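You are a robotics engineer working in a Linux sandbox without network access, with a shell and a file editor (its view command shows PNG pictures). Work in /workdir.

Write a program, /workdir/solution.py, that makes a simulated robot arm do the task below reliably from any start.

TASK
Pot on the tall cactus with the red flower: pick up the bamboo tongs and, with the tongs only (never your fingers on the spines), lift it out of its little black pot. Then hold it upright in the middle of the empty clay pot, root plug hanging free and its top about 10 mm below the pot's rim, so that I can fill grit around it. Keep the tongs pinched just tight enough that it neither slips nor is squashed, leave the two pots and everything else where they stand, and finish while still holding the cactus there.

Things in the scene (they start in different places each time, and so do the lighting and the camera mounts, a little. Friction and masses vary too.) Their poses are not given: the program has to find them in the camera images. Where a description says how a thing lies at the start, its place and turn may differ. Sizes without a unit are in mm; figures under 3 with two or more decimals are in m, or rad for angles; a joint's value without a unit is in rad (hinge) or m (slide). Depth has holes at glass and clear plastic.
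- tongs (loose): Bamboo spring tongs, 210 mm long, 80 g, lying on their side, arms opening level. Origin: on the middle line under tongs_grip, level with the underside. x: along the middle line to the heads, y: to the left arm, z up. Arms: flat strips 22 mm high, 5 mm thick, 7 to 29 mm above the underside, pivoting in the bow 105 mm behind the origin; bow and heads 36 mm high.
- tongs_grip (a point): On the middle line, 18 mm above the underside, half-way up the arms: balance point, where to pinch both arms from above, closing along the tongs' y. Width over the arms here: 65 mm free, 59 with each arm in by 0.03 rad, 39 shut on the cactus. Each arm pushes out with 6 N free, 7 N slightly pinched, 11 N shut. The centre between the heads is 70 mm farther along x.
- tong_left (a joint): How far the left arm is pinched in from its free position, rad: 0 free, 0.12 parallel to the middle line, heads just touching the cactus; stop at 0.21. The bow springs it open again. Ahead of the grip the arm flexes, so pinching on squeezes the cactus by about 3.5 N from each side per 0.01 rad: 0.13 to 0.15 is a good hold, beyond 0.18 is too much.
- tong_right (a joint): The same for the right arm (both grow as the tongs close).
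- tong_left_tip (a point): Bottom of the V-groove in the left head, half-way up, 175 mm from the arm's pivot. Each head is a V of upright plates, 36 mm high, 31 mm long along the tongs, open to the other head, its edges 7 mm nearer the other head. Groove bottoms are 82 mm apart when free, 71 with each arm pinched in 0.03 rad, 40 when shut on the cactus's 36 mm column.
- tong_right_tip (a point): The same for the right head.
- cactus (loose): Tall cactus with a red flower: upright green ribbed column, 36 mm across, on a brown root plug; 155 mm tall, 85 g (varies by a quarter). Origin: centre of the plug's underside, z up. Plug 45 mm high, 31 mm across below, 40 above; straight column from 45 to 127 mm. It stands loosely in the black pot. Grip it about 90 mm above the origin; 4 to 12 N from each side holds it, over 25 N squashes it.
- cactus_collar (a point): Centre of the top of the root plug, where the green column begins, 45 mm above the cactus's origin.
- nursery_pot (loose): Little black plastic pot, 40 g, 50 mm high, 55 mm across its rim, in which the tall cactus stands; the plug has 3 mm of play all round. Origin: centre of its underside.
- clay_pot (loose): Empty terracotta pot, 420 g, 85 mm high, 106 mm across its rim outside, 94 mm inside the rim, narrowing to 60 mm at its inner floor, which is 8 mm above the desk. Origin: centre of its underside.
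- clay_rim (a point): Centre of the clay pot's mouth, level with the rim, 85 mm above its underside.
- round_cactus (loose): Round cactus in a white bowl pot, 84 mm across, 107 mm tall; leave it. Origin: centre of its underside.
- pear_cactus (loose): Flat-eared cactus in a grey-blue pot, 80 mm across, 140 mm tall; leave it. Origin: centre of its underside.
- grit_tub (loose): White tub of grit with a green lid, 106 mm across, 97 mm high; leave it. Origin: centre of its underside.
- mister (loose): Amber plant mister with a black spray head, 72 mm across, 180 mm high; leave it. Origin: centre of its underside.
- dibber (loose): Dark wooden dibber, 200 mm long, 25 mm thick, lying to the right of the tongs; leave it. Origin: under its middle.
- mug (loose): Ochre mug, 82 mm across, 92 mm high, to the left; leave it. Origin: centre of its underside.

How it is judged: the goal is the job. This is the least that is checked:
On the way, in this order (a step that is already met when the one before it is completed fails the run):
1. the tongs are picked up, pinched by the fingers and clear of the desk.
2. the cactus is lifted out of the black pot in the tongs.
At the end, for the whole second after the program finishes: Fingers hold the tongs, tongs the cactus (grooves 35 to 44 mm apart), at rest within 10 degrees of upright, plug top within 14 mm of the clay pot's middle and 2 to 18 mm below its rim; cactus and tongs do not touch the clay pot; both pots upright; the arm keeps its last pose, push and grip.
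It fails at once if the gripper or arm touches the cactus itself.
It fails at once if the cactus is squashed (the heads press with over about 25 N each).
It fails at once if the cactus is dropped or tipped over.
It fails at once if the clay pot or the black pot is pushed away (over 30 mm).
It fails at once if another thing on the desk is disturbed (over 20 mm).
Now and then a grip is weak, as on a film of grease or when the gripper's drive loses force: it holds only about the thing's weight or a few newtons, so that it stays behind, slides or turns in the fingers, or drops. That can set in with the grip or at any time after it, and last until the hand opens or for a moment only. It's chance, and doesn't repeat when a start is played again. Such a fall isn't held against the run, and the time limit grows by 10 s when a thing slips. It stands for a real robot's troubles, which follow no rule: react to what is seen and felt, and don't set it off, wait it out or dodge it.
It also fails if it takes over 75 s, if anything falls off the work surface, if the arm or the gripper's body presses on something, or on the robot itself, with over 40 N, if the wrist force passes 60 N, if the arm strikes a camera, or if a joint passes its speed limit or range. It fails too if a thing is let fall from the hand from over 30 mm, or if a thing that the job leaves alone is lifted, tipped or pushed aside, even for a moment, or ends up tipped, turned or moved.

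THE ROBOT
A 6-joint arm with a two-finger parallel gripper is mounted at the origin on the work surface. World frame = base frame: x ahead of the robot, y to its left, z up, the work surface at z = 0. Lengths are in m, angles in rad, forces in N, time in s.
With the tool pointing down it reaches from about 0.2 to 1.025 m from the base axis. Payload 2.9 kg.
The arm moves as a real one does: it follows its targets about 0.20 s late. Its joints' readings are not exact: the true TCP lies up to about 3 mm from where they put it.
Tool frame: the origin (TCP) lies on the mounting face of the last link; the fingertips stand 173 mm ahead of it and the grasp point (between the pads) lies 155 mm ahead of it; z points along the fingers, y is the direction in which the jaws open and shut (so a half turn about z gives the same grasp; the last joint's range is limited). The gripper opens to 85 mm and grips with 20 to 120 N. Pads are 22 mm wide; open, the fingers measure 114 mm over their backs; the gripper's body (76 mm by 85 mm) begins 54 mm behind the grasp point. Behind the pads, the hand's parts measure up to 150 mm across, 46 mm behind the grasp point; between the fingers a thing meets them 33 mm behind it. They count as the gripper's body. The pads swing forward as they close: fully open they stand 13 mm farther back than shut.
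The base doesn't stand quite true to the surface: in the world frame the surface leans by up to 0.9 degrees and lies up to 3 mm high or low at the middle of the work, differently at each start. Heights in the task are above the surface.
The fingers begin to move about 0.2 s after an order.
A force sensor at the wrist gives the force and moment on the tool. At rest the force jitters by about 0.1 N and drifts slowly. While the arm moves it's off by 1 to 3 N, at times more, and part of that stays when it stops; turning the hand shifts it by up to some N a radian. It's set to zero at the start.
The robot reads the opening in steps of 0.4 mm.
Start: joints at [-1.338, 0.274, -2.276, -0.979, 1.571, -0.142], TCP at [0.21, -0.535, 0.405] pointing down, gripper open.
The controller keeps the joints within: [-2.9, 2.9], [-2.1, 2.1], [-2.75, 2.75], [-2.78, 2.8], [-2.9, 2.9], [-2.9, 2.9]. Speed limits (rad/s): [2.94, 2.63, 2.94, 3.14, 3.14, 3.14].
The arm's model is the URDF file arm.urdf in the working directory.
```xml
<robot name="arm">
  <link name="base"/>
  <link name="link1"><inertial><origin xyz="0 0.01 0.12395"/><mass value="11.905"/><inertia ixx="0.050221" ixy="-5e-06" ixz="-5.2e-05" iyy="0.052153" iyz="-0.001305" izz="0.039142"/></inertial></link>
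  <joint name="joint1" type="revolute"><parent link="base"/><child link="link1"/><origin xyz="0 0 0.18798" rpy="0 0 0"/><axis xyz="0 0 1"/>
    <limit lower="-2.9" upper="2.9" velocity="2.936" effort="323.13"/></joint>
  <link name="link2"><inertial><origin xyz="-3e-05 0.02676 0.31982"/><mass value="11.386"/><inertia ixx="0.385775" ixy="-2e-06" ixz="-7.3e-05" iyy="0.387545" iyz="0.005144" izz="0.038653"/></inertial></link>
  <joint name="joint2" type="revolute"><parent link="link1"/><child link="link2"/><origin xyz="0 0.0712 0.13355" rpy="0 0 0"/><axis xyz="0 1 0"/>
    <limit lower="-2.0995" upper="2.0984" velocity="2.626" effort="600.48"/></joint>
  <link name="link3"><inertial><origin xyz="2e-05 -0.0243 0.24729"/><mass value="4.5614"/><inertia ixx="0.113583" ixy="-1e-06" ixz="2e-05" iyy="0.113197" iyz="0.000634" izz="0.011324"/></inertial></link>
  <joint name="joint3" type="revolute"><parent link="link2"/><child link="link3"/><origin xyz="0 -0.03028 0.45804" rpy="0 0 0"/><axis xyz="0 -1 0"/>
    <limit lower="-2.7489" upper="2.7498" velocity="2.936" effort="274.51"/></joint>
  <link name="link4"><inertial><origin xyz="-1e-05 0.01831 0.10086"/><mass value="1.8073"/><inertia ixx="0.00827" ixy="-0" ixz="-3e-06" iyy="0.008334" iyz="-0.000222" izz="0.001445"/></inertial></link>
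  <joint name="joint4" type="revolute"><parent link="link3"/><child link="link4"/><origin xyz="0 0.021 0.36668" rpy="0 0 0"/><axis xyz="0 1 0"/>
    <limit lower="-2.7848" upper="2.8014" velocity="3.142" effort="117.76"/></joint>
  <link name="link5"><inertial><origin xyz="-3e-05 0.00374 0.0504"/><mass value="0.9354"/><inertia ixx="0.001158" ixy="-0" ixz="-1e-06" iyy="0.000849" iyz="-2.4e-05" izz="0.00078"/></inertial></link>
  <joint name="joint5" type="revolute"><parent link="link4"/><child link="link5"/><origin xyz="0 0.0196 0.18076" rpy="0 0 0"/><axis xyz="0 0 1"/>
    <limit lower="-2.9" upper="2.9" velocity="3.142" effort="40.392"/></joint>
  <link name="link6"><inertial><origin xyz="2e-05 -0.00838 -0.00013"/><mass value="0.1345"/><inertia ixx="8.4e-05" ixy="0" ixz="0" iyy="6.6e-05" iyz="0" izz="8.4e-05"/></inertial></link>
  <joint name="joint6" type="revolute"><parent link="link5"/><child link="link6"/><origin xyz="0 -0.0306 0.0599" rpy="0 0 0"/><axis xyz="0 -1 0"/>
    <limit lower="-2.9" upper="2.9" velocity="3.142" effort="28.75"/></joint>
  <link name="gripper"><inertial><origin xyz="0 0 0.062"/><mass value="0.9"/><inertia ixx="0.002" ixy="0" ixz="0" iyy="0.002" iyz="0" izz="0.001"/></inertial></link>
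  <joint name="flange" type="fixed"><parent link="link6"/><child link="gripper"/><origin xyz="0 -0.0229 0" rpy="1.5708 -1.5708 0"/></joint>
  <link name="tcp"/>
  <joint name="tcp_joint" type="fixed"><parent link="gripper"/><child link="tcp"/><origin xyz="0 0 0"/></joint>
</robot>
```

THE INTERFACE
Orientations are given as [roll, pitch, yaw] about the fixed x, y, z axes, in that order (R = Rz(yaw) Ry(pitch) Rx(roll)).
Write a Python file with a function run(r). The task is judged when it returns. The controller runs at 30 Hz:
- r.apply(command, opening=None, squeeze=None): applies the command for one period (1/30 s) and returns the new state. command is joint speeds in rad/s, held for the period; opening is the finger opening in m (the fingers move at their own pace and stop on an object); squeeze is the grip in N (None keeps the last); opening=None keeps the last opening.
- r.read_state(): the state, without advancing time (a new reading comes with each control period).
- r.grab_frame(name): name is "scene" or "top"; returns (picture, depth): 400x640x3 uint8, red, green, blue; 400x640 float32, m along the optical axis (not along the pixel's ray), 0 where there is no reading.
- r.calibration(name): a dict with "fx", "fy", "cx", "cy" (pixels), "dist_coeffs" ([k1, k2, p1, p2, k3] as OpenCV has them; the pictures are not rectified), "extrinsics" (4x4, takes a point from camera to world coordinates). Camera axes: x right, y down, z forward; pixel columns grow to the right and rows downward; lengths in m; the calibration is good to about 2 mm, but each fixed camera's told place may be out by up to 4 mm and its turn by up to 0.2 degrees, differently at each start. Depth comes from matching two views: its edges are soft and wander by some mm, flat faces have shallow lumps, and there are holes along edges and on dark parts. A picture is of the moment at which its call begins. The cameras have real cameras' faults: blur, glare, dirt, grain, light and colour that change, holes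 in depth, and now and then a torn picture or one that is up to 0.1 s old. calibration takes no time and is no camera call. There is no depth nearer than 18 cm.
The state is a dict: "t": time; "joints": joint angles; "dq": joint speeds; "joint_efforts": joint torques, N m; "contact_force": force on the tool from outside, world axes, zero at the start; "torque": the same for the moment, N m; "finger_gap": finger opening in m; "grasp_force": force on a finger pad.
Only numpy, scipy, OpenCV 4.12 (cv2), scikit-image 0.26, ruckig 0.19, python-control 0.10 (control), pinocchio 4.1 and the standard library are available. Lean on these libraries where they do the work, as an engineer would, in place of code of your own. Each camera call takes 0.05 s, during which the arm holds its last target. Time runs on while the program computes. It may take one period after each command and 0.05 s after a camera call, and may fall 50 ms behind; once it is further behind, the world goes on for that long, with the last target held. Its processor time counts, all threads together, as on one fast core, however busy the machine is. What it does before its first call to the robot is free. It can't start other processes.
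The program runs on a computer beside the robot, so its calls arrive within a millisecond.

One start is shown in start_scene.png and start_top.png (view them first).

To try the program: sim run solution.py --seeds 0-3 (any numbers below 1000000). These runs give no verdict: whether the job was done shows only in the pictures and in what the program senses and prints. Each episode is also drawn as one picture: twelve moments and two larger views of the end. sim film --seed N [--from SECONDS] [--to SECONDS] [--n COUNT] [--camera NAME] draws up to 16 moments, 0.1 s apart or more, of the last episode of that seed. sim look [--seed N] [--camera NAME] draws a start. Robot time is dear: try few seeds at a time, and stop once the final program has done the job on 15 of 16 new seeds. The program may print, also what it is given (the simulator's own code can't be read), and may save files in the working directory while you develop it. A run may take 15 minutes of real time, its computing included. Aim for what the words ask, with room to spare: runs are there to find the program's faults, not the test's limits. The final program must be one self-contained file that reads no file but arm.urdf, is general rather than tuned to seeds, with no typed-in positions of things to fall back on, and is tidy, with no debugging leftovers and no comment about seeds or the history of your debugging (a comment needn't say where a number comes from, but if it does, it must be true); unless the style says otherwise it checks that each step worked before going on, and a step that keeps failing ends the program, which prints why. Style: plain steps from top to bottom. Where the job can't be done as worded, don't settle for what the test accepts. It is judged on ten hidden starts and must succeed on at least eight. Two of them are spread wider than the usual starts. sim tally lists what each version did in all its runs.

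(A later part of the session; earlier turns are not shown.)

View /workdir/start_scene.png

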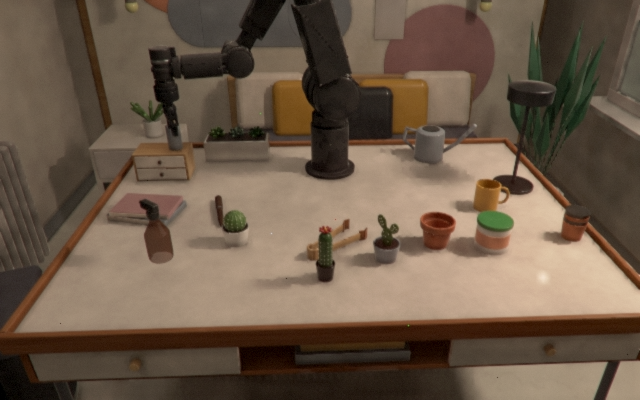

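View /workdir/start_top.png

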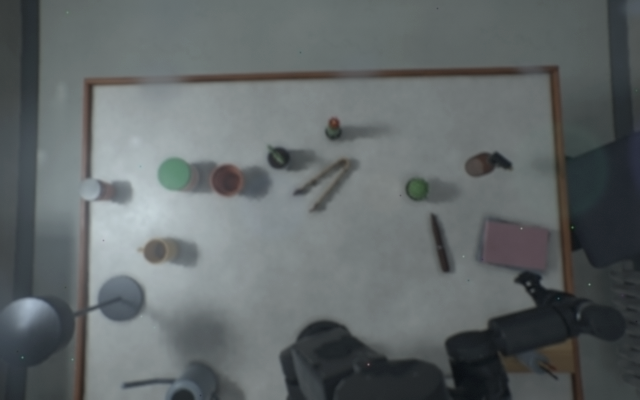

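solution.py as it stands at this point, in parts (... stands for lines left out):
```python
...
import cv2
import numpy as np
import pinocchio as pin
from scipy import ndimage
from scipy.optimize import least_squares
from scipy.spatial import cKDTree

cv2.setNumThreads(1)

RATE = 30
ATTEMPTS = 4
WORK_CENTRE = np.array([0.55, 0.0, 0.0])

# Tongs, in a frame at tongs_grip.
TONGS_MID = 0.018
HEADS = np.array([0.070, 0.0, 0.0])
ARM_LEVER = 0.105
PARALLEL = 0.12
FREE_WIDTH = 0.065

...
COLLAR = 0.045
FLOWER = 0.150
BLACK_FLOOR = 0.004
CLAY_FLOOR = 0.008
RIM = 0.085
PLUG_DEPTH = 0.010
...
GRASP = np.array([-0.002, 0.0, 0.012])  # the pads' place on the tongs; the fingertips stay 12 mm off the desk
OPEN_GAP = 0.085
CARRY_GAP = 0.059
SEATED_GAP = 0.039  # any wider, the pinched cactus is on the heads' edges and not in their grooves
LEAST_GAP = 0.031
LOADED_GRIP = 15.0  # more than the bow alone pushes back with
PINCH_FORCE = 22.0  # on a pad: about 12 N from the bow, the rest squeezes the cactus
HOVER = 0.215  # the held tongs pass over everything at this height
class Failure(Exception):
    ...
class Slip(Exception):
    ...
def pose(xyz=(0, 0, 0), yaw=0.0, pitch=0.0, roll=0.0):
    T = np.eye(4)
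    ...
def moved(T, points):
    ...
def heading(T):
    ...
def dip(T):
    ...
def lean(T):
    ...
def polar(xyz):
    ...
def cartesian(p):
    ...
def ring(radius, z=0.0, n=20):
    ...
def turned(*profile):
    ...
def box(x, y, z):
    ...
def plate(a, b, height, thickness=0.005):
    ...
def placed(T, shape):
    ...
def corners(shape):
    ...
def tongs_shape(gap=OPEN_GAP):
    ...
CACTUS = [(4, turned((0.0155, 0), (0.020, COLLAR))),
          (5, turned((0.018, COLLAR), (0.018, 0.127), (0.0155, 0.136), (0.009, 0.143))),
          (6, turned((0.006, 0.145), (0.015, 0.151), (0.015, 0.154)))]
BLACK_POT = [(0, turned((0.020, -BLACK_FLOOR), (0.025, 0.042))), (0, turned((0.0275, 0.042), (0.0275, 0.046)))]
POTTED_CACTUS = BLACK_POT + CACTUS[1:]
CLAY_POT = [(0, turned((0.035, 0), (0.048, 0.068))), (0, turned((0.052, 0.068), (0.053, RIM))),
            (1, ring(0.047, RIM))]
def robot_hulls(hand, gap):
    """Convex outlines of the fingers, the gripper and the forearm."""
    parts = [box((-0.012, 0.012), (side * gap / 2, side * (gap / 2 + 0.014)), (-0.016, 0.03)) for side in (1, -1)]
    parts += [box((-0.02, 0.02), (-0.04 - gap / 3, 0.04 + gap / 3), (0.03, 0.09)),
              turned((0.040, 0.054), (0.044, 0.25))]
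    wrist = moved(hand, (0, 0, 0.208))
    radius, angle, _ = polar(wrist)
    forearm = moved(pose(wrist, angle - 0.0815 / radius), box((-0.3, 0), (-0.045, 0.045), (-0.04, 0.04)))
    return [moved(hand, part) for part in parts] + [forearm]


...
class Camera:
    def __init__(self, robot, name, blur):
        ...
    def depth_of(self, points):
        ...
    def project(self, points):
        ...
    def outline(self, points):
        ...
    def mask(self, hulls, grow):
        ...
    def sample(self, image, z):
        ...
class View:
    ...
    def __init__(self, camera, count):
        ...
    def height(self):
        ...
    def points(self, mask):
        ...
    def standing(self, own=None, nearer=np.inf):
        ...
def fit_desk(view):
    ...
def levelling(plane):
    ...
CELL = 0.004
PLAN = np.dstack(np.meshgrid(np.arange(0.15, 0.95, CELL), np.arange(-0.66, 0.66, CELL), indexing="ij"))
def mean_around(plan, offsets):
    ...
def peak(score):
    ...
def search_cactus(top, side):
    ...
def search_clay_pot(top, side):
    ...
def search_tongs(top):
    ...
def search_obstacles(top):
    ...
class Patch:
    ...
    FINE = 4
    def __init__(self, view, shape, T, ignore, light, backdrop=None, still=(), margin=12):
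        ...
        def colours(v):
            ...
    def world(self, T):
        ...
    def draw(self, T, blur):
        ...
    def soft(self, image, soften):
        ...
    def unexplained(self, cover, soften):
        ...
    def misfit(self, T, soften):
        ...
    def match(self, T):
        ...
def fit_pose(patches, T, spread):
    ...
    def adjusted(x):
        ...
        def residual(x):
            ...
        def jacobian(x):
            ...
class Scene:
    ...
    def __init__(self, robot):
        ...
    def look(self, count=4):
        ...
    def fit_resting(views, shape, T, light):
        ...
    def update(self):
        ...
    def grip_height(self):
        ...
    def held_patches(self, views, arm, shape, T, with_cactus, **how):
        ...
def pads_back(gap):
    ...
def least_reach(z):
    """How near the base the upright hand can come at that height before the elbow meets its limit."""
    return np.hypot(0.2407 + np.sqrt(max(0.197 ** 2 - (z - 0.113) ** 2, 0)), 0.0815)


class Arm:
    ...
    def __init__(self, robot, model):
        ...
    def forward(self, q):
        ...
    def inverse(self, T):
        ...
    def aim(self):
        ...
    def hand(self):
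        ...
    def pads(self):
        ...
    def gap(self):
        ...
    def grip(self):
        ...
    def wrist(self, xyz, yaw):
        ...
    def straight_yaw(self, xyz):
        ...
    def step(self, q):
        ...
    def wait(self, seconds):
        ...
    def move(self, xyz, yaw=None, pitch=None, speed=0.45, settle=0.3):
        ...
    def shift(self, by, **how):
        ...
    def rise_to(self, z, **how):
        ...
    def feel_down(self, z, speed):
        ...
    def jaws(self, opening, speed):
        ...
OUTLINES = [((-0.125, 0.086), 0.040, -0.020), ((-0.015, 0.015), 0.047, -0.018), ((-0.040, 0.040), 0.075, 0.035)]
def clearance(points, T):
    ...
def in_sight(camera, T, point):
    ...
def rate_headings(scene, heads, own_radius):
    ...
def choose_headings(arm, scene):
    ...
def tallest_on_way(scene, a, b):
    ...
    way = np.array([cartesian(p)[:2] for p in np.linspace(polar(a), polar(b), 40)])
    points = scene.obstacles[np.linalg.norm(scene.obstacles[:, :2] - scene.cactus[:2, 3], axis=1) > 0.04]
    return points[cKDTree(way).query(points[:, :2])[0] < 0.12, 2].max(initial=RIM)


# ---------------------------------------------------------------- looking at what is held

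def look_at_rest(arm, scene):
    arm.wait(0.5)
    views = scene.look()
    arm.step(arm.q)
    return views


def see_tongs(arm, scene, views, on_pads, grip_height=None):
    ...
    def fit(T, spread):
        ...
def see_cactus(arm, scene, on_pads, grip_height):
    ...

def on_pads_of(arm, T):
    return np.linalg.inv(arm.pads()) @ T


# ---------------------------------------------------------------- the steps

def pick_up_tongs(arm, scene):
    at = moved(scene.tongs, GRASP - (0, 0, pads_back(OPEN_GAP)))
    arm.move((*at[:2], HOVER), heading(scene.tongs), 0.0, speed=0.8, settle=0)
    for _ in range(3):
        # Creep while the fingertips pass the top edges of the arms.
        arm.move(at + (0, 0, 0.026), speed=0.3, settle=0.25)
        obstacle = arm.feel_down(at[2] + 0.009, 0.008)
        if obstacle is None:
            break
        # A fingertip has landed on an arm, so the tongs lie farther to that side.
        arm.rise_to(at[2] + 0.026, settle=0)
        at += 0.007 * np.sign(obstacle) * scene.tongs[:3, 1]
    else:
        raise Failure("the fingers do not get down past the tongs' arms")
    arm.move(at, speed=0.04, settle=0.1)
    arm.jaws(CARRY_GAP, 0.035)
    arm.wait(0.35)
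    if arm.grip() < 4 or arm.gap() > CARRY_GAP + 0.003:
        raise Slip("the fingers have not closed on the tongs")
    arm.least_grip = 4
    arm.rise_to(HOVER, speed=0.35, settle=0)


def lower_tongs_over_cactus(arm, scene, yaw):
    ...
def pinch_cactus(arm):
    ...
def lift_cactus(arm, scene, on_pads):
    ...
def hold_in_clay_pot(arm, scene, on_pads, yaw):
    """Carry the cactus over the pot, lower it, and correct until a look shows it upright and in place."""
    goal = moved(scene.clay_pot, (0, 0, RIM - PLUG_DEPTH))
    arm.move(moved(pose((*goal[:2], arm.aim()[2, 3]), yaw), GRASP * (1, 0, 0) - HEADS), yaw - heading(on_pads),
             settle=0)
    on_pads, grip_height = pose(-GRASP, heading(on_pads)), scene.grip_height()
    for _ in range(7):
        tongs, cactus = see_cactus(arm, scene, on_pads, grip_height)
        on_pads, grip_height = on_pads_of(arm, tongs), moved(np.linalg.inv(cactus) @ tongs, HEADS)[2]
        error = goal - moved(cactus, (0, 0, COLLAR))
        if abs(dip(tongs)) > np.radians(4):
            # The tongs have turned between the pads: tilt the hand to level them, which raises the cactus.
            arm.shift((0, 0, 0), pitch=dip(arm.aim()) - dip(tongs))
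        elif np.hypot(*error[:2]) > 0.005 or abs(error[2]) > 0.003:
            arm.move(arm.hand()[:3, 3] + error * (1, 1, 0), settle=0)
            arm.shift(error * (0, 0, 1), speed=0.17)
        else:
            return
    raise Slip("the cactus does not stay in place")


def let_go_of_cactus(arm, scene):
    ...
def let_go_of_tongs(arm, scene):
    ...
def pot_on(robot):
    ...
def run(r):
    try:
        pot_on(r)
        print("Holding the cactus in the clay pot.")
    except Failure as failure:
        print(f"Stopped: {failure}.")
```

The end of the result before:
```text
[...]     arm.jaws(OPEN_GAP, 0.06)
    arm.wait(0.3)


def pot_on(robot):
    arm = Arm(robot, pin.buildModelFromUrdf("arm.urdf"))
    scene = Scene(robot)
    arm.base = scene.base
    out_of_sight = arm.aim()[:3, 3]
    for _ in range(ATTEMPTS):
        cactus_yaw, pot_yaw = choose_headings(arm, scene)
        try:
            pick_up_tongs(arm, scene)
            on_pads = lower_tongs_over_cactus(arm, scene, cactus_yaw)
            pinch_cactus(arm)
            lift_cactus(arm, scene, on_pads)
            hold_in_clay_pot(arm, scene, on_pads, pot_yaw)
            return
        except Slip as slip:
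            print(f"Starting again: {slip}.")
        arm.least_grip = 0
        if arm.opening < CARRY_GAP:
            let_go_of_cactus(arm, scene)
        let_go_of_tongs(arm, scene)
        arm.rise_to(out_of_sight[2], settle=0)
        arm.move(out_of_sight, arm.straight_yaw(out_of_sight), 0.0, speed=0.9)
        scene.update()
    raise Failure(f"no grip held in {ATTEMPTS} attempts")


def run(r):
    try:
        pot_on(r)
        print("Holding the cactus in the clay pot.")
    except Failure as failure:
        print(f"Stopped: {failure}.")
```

```bash
cd /workdir; python3 - <<'E'
s=open('solution.py').read()
def rep(a,b):
    global s
    assert a in s,a
    s=s.replace(a,b)
rep("# Tongs, in a frame","""# Arm, from arm.urdf, with the hand upright.
SHOULDER_HEIGHT = 0.3215
SIDE_OFFSET = 0.0815  # of the hand from the plane that the arm swings in
FOREARM = 0.2407  # level, from joint 4 to the hand's axis
FOREARM_HEIGHT = 0.2085  # above the grasp point
FOLDED = 0.197  # from joint 2 to joint 4 with the elbow just short of its limit

# Tongs, in a frame""")
rep("np.hypot(0.2407 + np.sqrt(max(0.197 ** 2 - (z - 0.113) ** 2, 0)), 0.0815)","np.hypot(FOREARM + np.sqrt(max(FOLDED ** 2 - (z + FOREARM_HEIGHT - SHOULDER_HEIGHT) ** 2, 0)), SIDE_OFFSET)")
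rep("(0, 0, 0.208))","(0, 0, FOREARM_HEIGHT))")
rep("angle - 0.0815 / radius","angle - SIDE_OFFSET / radius")
rep('''        else:
            return
    raise Slip("the cactus does not stay''','''        else:
            arm.wait(0.35)
            print(f"Holding the cactus {np.degrees(lean(cactus)):.1f} degrees from upright, its plug's top "
                  f"{1000 * np.hypot(*error[:2]):.1f} mm from the pot's middle and "
                  f"{1000 * (PLUG_DEPTH + error[2]):.1f} mm below the rim, as the cameras see it; "
                  f"{arm.grip():.1f} N on each pad, fingers {1000 * arm.gap():.1f} mm apart.")
            return
    raise Slip("the cactus does not stay''')
rep('''        print("Holding the cactus in the clay pot.")
''','')
rep('''    arm.move(moved(pose((*goal[:2], arm.aim()[2, 3]), yaw), GRASP * (1, 0, 0) - HEADS), yaw - heading(on_pads),
             settle=0)
''','''    over = moved(pose((*goal[:2], arm.aim()[2, 3]), yaw), GRASP * (1, 0, 0) - HEADS)
    arm.move(over, yaw - heading(on_pads), settle=0)
''')
rep('''def look_at_rest(arm, scene):
''','''def look_at_rest(arm, scene):
    """Views of the settled arm, with a fresh reading of its joints."""
''')
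rep('''def pick_up_tongs(arm, scene):
''','''def pick_up_tongs(arm, scene):
    """Pinch the tongs lightly at their balance point and lift them."""
''')
open('solution.py','w').write(s)
E
python3 -m pyflakes solution.py 2>/dev/null; awk 'length>120{print FNR}' solution.py; sim run solution.py --seeds 100-107 | grep -v "printed:"
```

```text
seed 100: ran (28.39 s, 2.52 s of it while the program computed)
  peaks (forces smoothed over 0.04 s; joint_speed as a share of its limit): {'wrist_N': 6.7, 'joint_speed': 0.69}
    Holding the cactus 0.8 degrees from upright, its plug's top 2.3 mm from the pot's middle and 9.9 mm below the rim, as the cameras see it; 23.2 N on each pad, fingers 35.4 mm apart.
seed 101: ran (29.05 s, 2.32 s of it while the program computed)
  peaks (forces smoothed over 0.04 s; joint_speed as a share of its limit): {'wrist_N': 8.21, 'joint_speed': 0.68}
    Holding the cactus 1.3 degrees from upright, its plug's top 1.7 mm from the pot's middle and 9.4 mm below the rim, as the cameras see it; 23.3 N on each pad, fingers 35.4 mm apart.
seed 102: ran (26.52 s, 2.35 s of it while the program computed)
  peaks (forces smoothed over 0.04 s; joint_speed as a share of its limit): {'wrist_N': 8.07, 'joint_speed': 0.64}
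    Holding the cactus 1.0 degrees from upright, its plug's top 2.0 mm from the pot's middle and 11.6 mm below the rim, as the cameras see it; 23.1 N on each pad, fingers 35.4 mm apart.
seed 103: ran (25.72 s, 2.38 s of it while the program computed)
  peaks (forces smoothed over 0.04 s; joint_speed as a share of its limit): {'wrist_N': 6.83, 'joint_speed': 0.57}
    Holding the cactus 1.0 degrees from upright, its plug's top 3.5 mm from the pot's middle and 9.5 mm below the rim, as the cameras see it; 23.5 N on each pad, fingers 35.4 mm apart.
seed 104: ran (31.42 s, 2.45 s of it while the program computed)
  peaks (forces smoothed over 0.04 s; joint_speed as a share of its limit): {'wrist_N': 7.47, 'joint_speed': 0.69}
    Holding the cactus 1.9 degrees from upright, its plug's top 0.8 mm from the pot's middle and 10.6 mm below the rim, as the cameras see it; 22.9 N on each pad, fingers 34.7 mm apart.
seed 105: ran (27.76 s, 1.86 s of it while the program computed)
  peaks (forces smoothed over 0.04 s; joint_speed as a share of its limit): {'wrist_N': 6.8, 'joint_speed': 0.67}
    Holding the cactus 0.9 degrees from upright, its plug's top 0.5 mm from the pot's middle and 10.9 mm below the rim, as the cameras see it; 23.0 N on each pad, fingers 35.4 mm apart.
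seed 106: ran (28.0 s, 1.9 s of it while the program computed)
  peaks (forces smoothed over 0.04 s; joint_speed as a share of its limit): {'wrist_N': 7.94, 'joint_speed': 0.67}
    Holding the cactus 0.7 degrees from upright, its plug's top 4.4 mm from the pot's middle and 11.7 mm below the rim, as the cameras see it; 23.4 N on each pad, fingers 35.4 mm apart.
seed 107: ran (27.49 s, 1.93 s of it while the program computed)
  peaks (forces smoothed over 0.04 s; joint_speed as a share of its limit): {'wrist_N': 8.44, 'joint_speed': 0.53}
    Holding the cactus 0.8 degrees from upright, its plug's top 2.9 mm from the pot's middle and 10.3 mm below the rim, as the cameras see it; 23.7 N on each pad, fingers 35.4 mm apart.
seed 100 drawn, picture: /workdir/pics/film_46_100.png
seed 101 drawn, picture: /workdir/pics/film_46_101.png
seed 102 drawn, picture: /workdir/pics/film_46_102.png
seed 103 drawn, picture: /workdir/pics/film_46_103.png
seed 104 drawn, picture: /workdir/pics/film_46_104.png
seed 105 drawn, picture: /workdir/pics/film_46_105.png
seed 106 drawn, picture: /workdir/pics/film_46_106.png
seed 107 drawn, picture: /workdir/pics/film_46_107.png
8 run
```

```bash
cd /workdir; sim run solution.py --seeds 108-115 | grep -v "printed:\|drawn"; sim tally | tail -3
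python3 - <<'E'
import cv2,glob,numpy as np
for k,R in enumerate((range(100,108),range(108,116))):
    I=[]
    for s in R:
        im=cv2.imread(glob.glob(f'/workdir/pics/film_*_{s}.png')[0])
        I.append(cv2.resize(np.hstack([im[780:1000,60:480],im[830:1020,720:1100].repeat(1,0)[np.linspace(0,189,220).astype(int)][:, np.linspace(0,379,440).astype(int)]]),None,fx=1.3,fy=1.3,interpolation=cv2.INTER_CUBIC))
    cv2.imwrite(f'/workdir/pics/end{k}.png',np.vstack([np.hstack(I[i:i+2]) for i in range(0,8,2)]))
E
```

View /workdir/pics/end0.png

View /workdir/pics/end1.png

```text
seed 108: ran (26.82 s, 1.99 s of it while the program computed)
  peaks (forces smoothed over 0.04 s; joint_speed as a share of its limit): {'wrist_N': 7.48, 'joint_speed': 0.67}
    Holding the cactus 1.1 degrees from upright, its plug's top 0.3 mm from the pot's middle and 10.1 mm below the rim, as the cameras see it; 22.7 N on each pad, fingers 35.4 mm apart.
seed 109: ran (28.27 s, 2.24 s of it while the program computed)
  peaks (forces smoothed over 0.04 s; joint_speed as a share of its limit): {'wrist_N': 7.62, 'joint_speed': 0.68}
    Holding the cactus 1.5 degrees from upright, its plug's top 2.5 mm from the pot's middle and 10.0 mm below the rim, as the cameras see it; 23.1 N on each pad, fingers 35.4 mm apart.
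seed 110: ran (30.14 s, 2.81 s of it while the program computed)
  peaks (forces smoothed over 0.04 s; joint_speed as a share of its limit): {'wrist_N': 7.07, 'joint_speed': 0.66}
    Holding the cactus 1.3 degrees from upright, its plug's top 1.4 mm from the pot's middle and 9.2 mm below the rim, as the cameras see it; 23.2 N on each pad, fingers 35.1 mm apart.
seed 111: ran (29.67 s, 2.27 s of it while the program computed)
  peaks (forces smoothed over 0.04 s; joint_speed as a share of its limit): {'wrist_N': 7.65, 'joint_speed': 0.54}
    Holding the cactus 0.6 degrees from upright, its plug's top 1.2 mm from the pot's middle and 12.2 mm below the rim, as the cameras see it; 23.0 N on each pad, fingers 35.4 mm apart.
seed 112: ran (28.62 s, 2.16 s of it while the program computed)
  peaks (forces smoothed over 0.04 s; joint_speed as a share of its limit): {'wrist_N': 7.68, 'joint_speed': 0.69}
    Holding the cactus 0.9 degrees from upright, its plug's top 3.2 mm from the pot's middle and 10.7 mm below the rim, as the cameras see it; 22.9 N on each pad, fingers 35.1 mm apart.
seed 113: ran (28.66 s, 1.89 s of it while the program computed)
  peaks (forces smoothed over 0.04 s; joint_speed as a share of its limit): {'wrist_N': 7.76, 'joint_speed': 0.67}
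    Holding the cactus 1.1 degrees from upright, its plug's top 2.5 mm from the pot's middle and 12.3 mm below the rim, as the cameras see it; 23.5 N on each pad, fingers 35.4 mm apart.
seed 114: ran (26.08 s, 2.08 s of it while the program computed)
  peaks (forces smoothed over 0.04 s; joint_speed as a share of its limit): {'wrist_N': 7.12, 'joint_speed': 0.5}
    Holding the cactus 1.4 degrees from upright, its plug's top 3.0 mm from the pot's middle and 12.5 mm below the rim, as the cameras see it; 23.1 N on each pad, fingers 35.1 mm apart.
seed 115: ran (28.67 s, 2.11 s of it while the program computed)
  peaks (forces smoothed over 0.04 s; joint_speed as a share of its limit): {'wrist_N': 7.88, 'joint_speed': 0.49}
    Holding the cactus 0.6 degrees from upright, its plug's top 2.8 mm from the pot's middle and 10.3 mm below the rim, as the cameras see it; 23.1 N on each pad, fingers 35.4 mm apart.
8 run
version 10, dev/injD.py: 1 runs, on seeds 25; peak wrist force 7 N, highest fall 1 mm, largest shift of a thing to be left alone 1 mm
version 11, dev/injE.py: 1 runs, on seeds 26; peak wrist force 7 N, highest fall 50 mm, largest shift of a thing to be left alone 3 mm
version 12, solution.py as it stands: 16 runs, on seeds 100-115; peak wrist force 8 N, highest fall 2 mm, largest shift of a thing to be left alone 3 mm
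```

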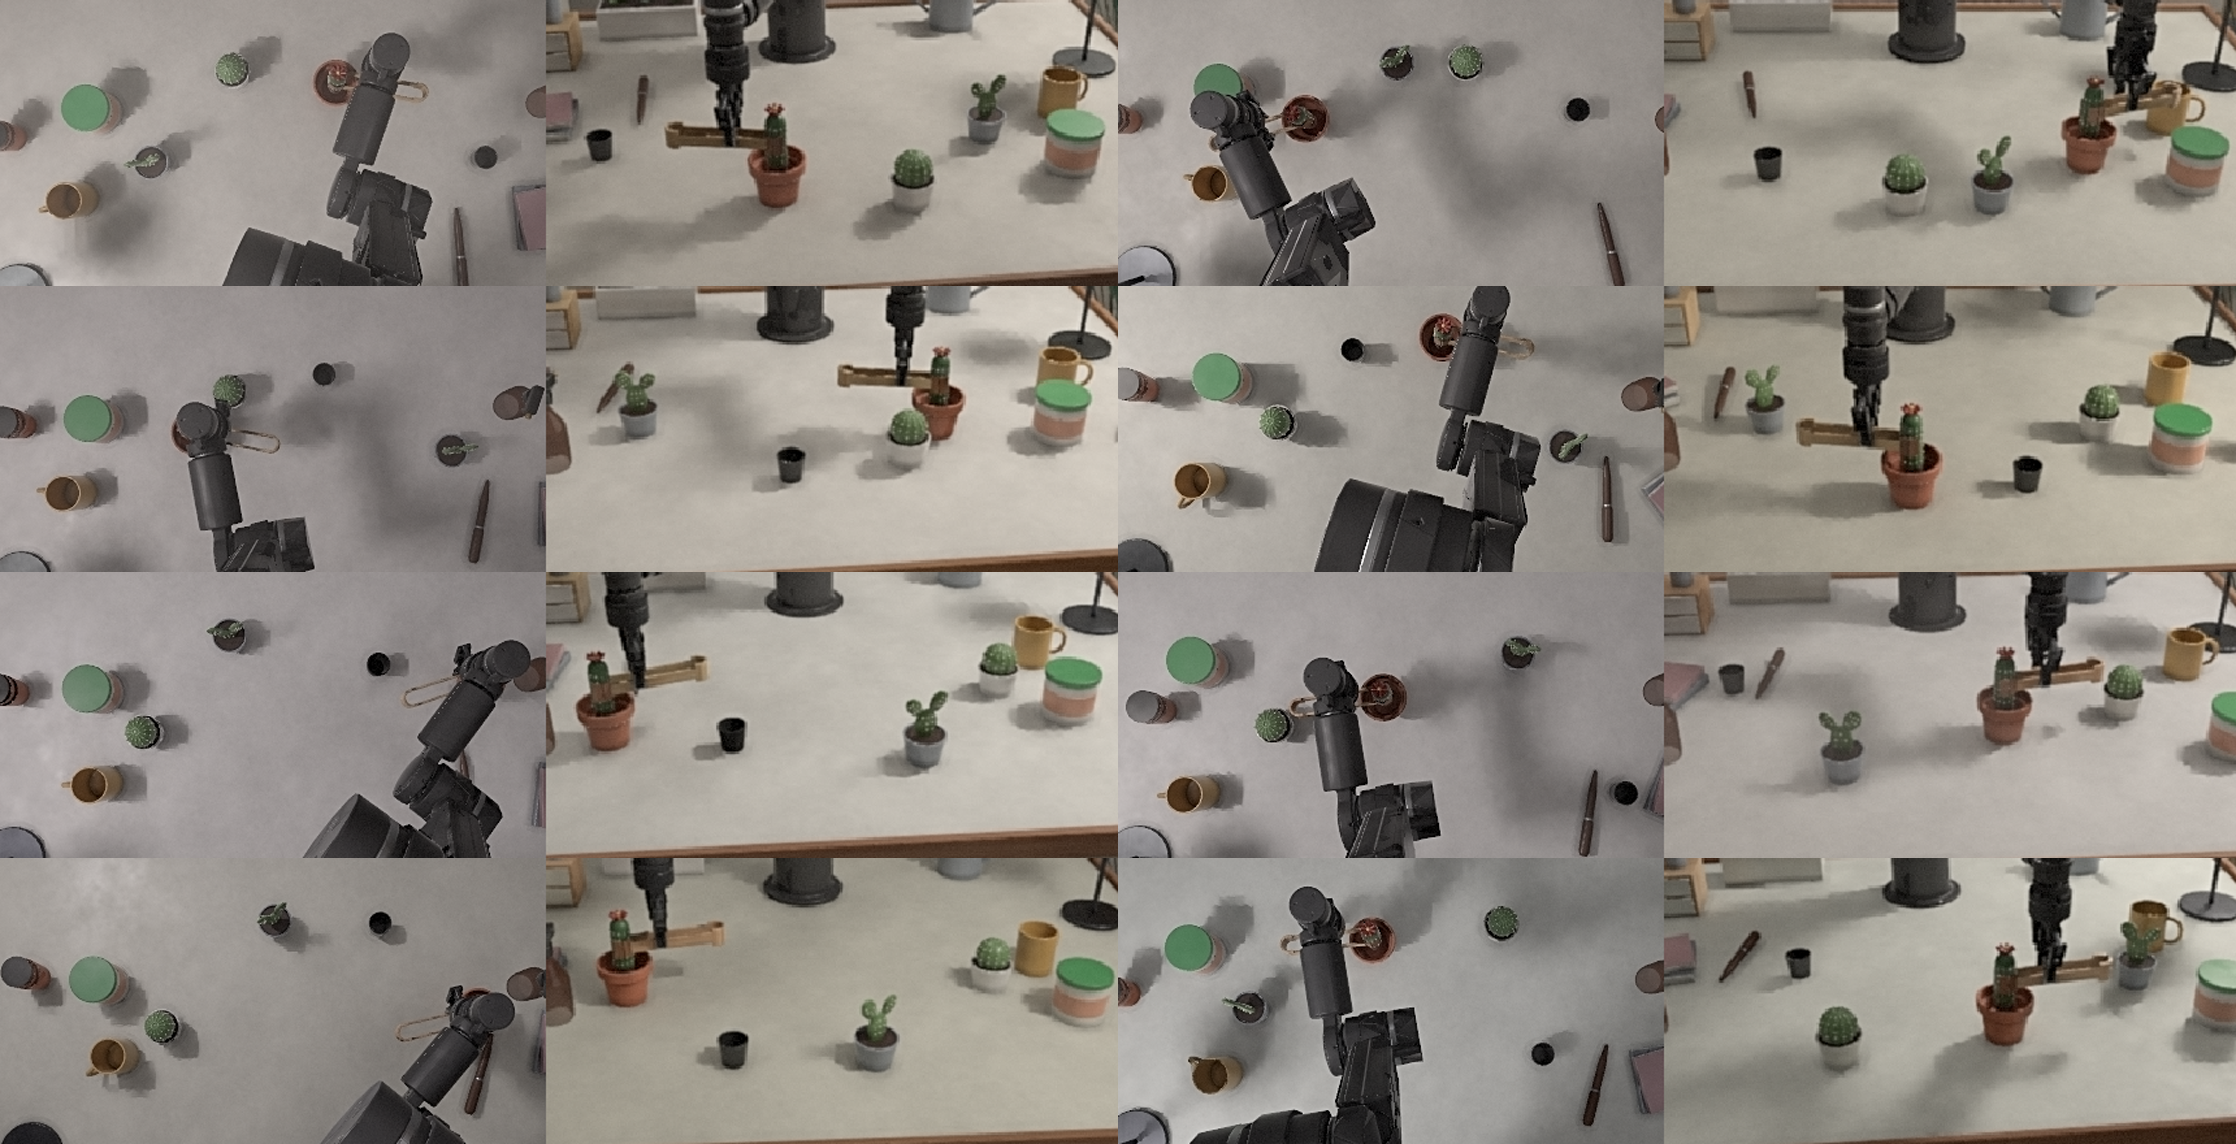

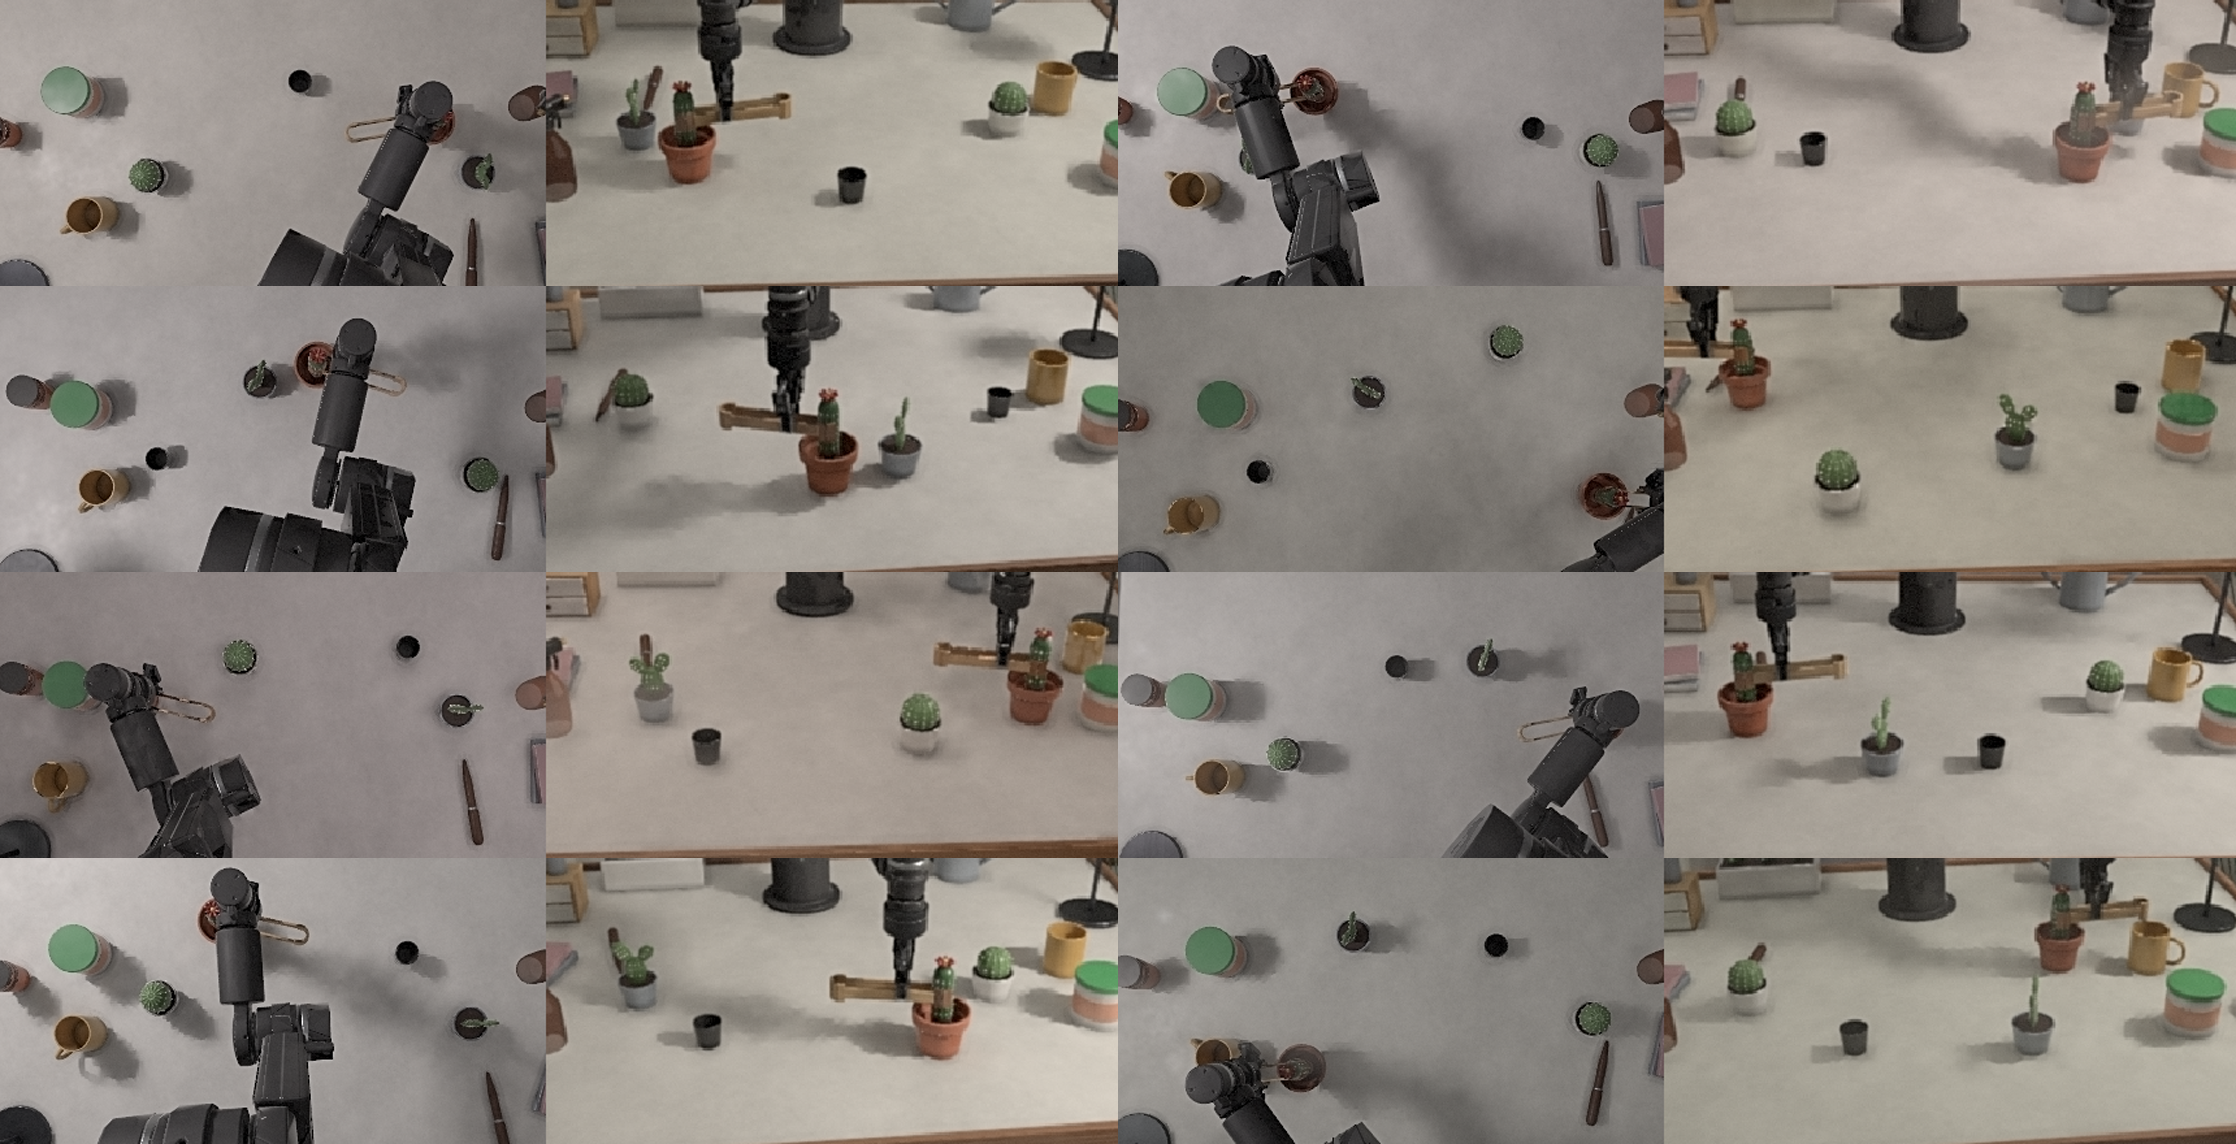

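```bash
cd /workdir; rm -rf data __pycache__ dev/__pycache__; grep -n -i "seed\|debug\|open(" solution.py; ls; sim tally | tail -1
```

```text
arm.urdf
dev
pics
solution.py
start_scene.png
start_top.png
version 12, solution.py as it stands: 16 runs, on seeds 100-115; peak wrist force 8 N, highest fall 2 mm, largest shift of a thing to be left alone 3 mm
```

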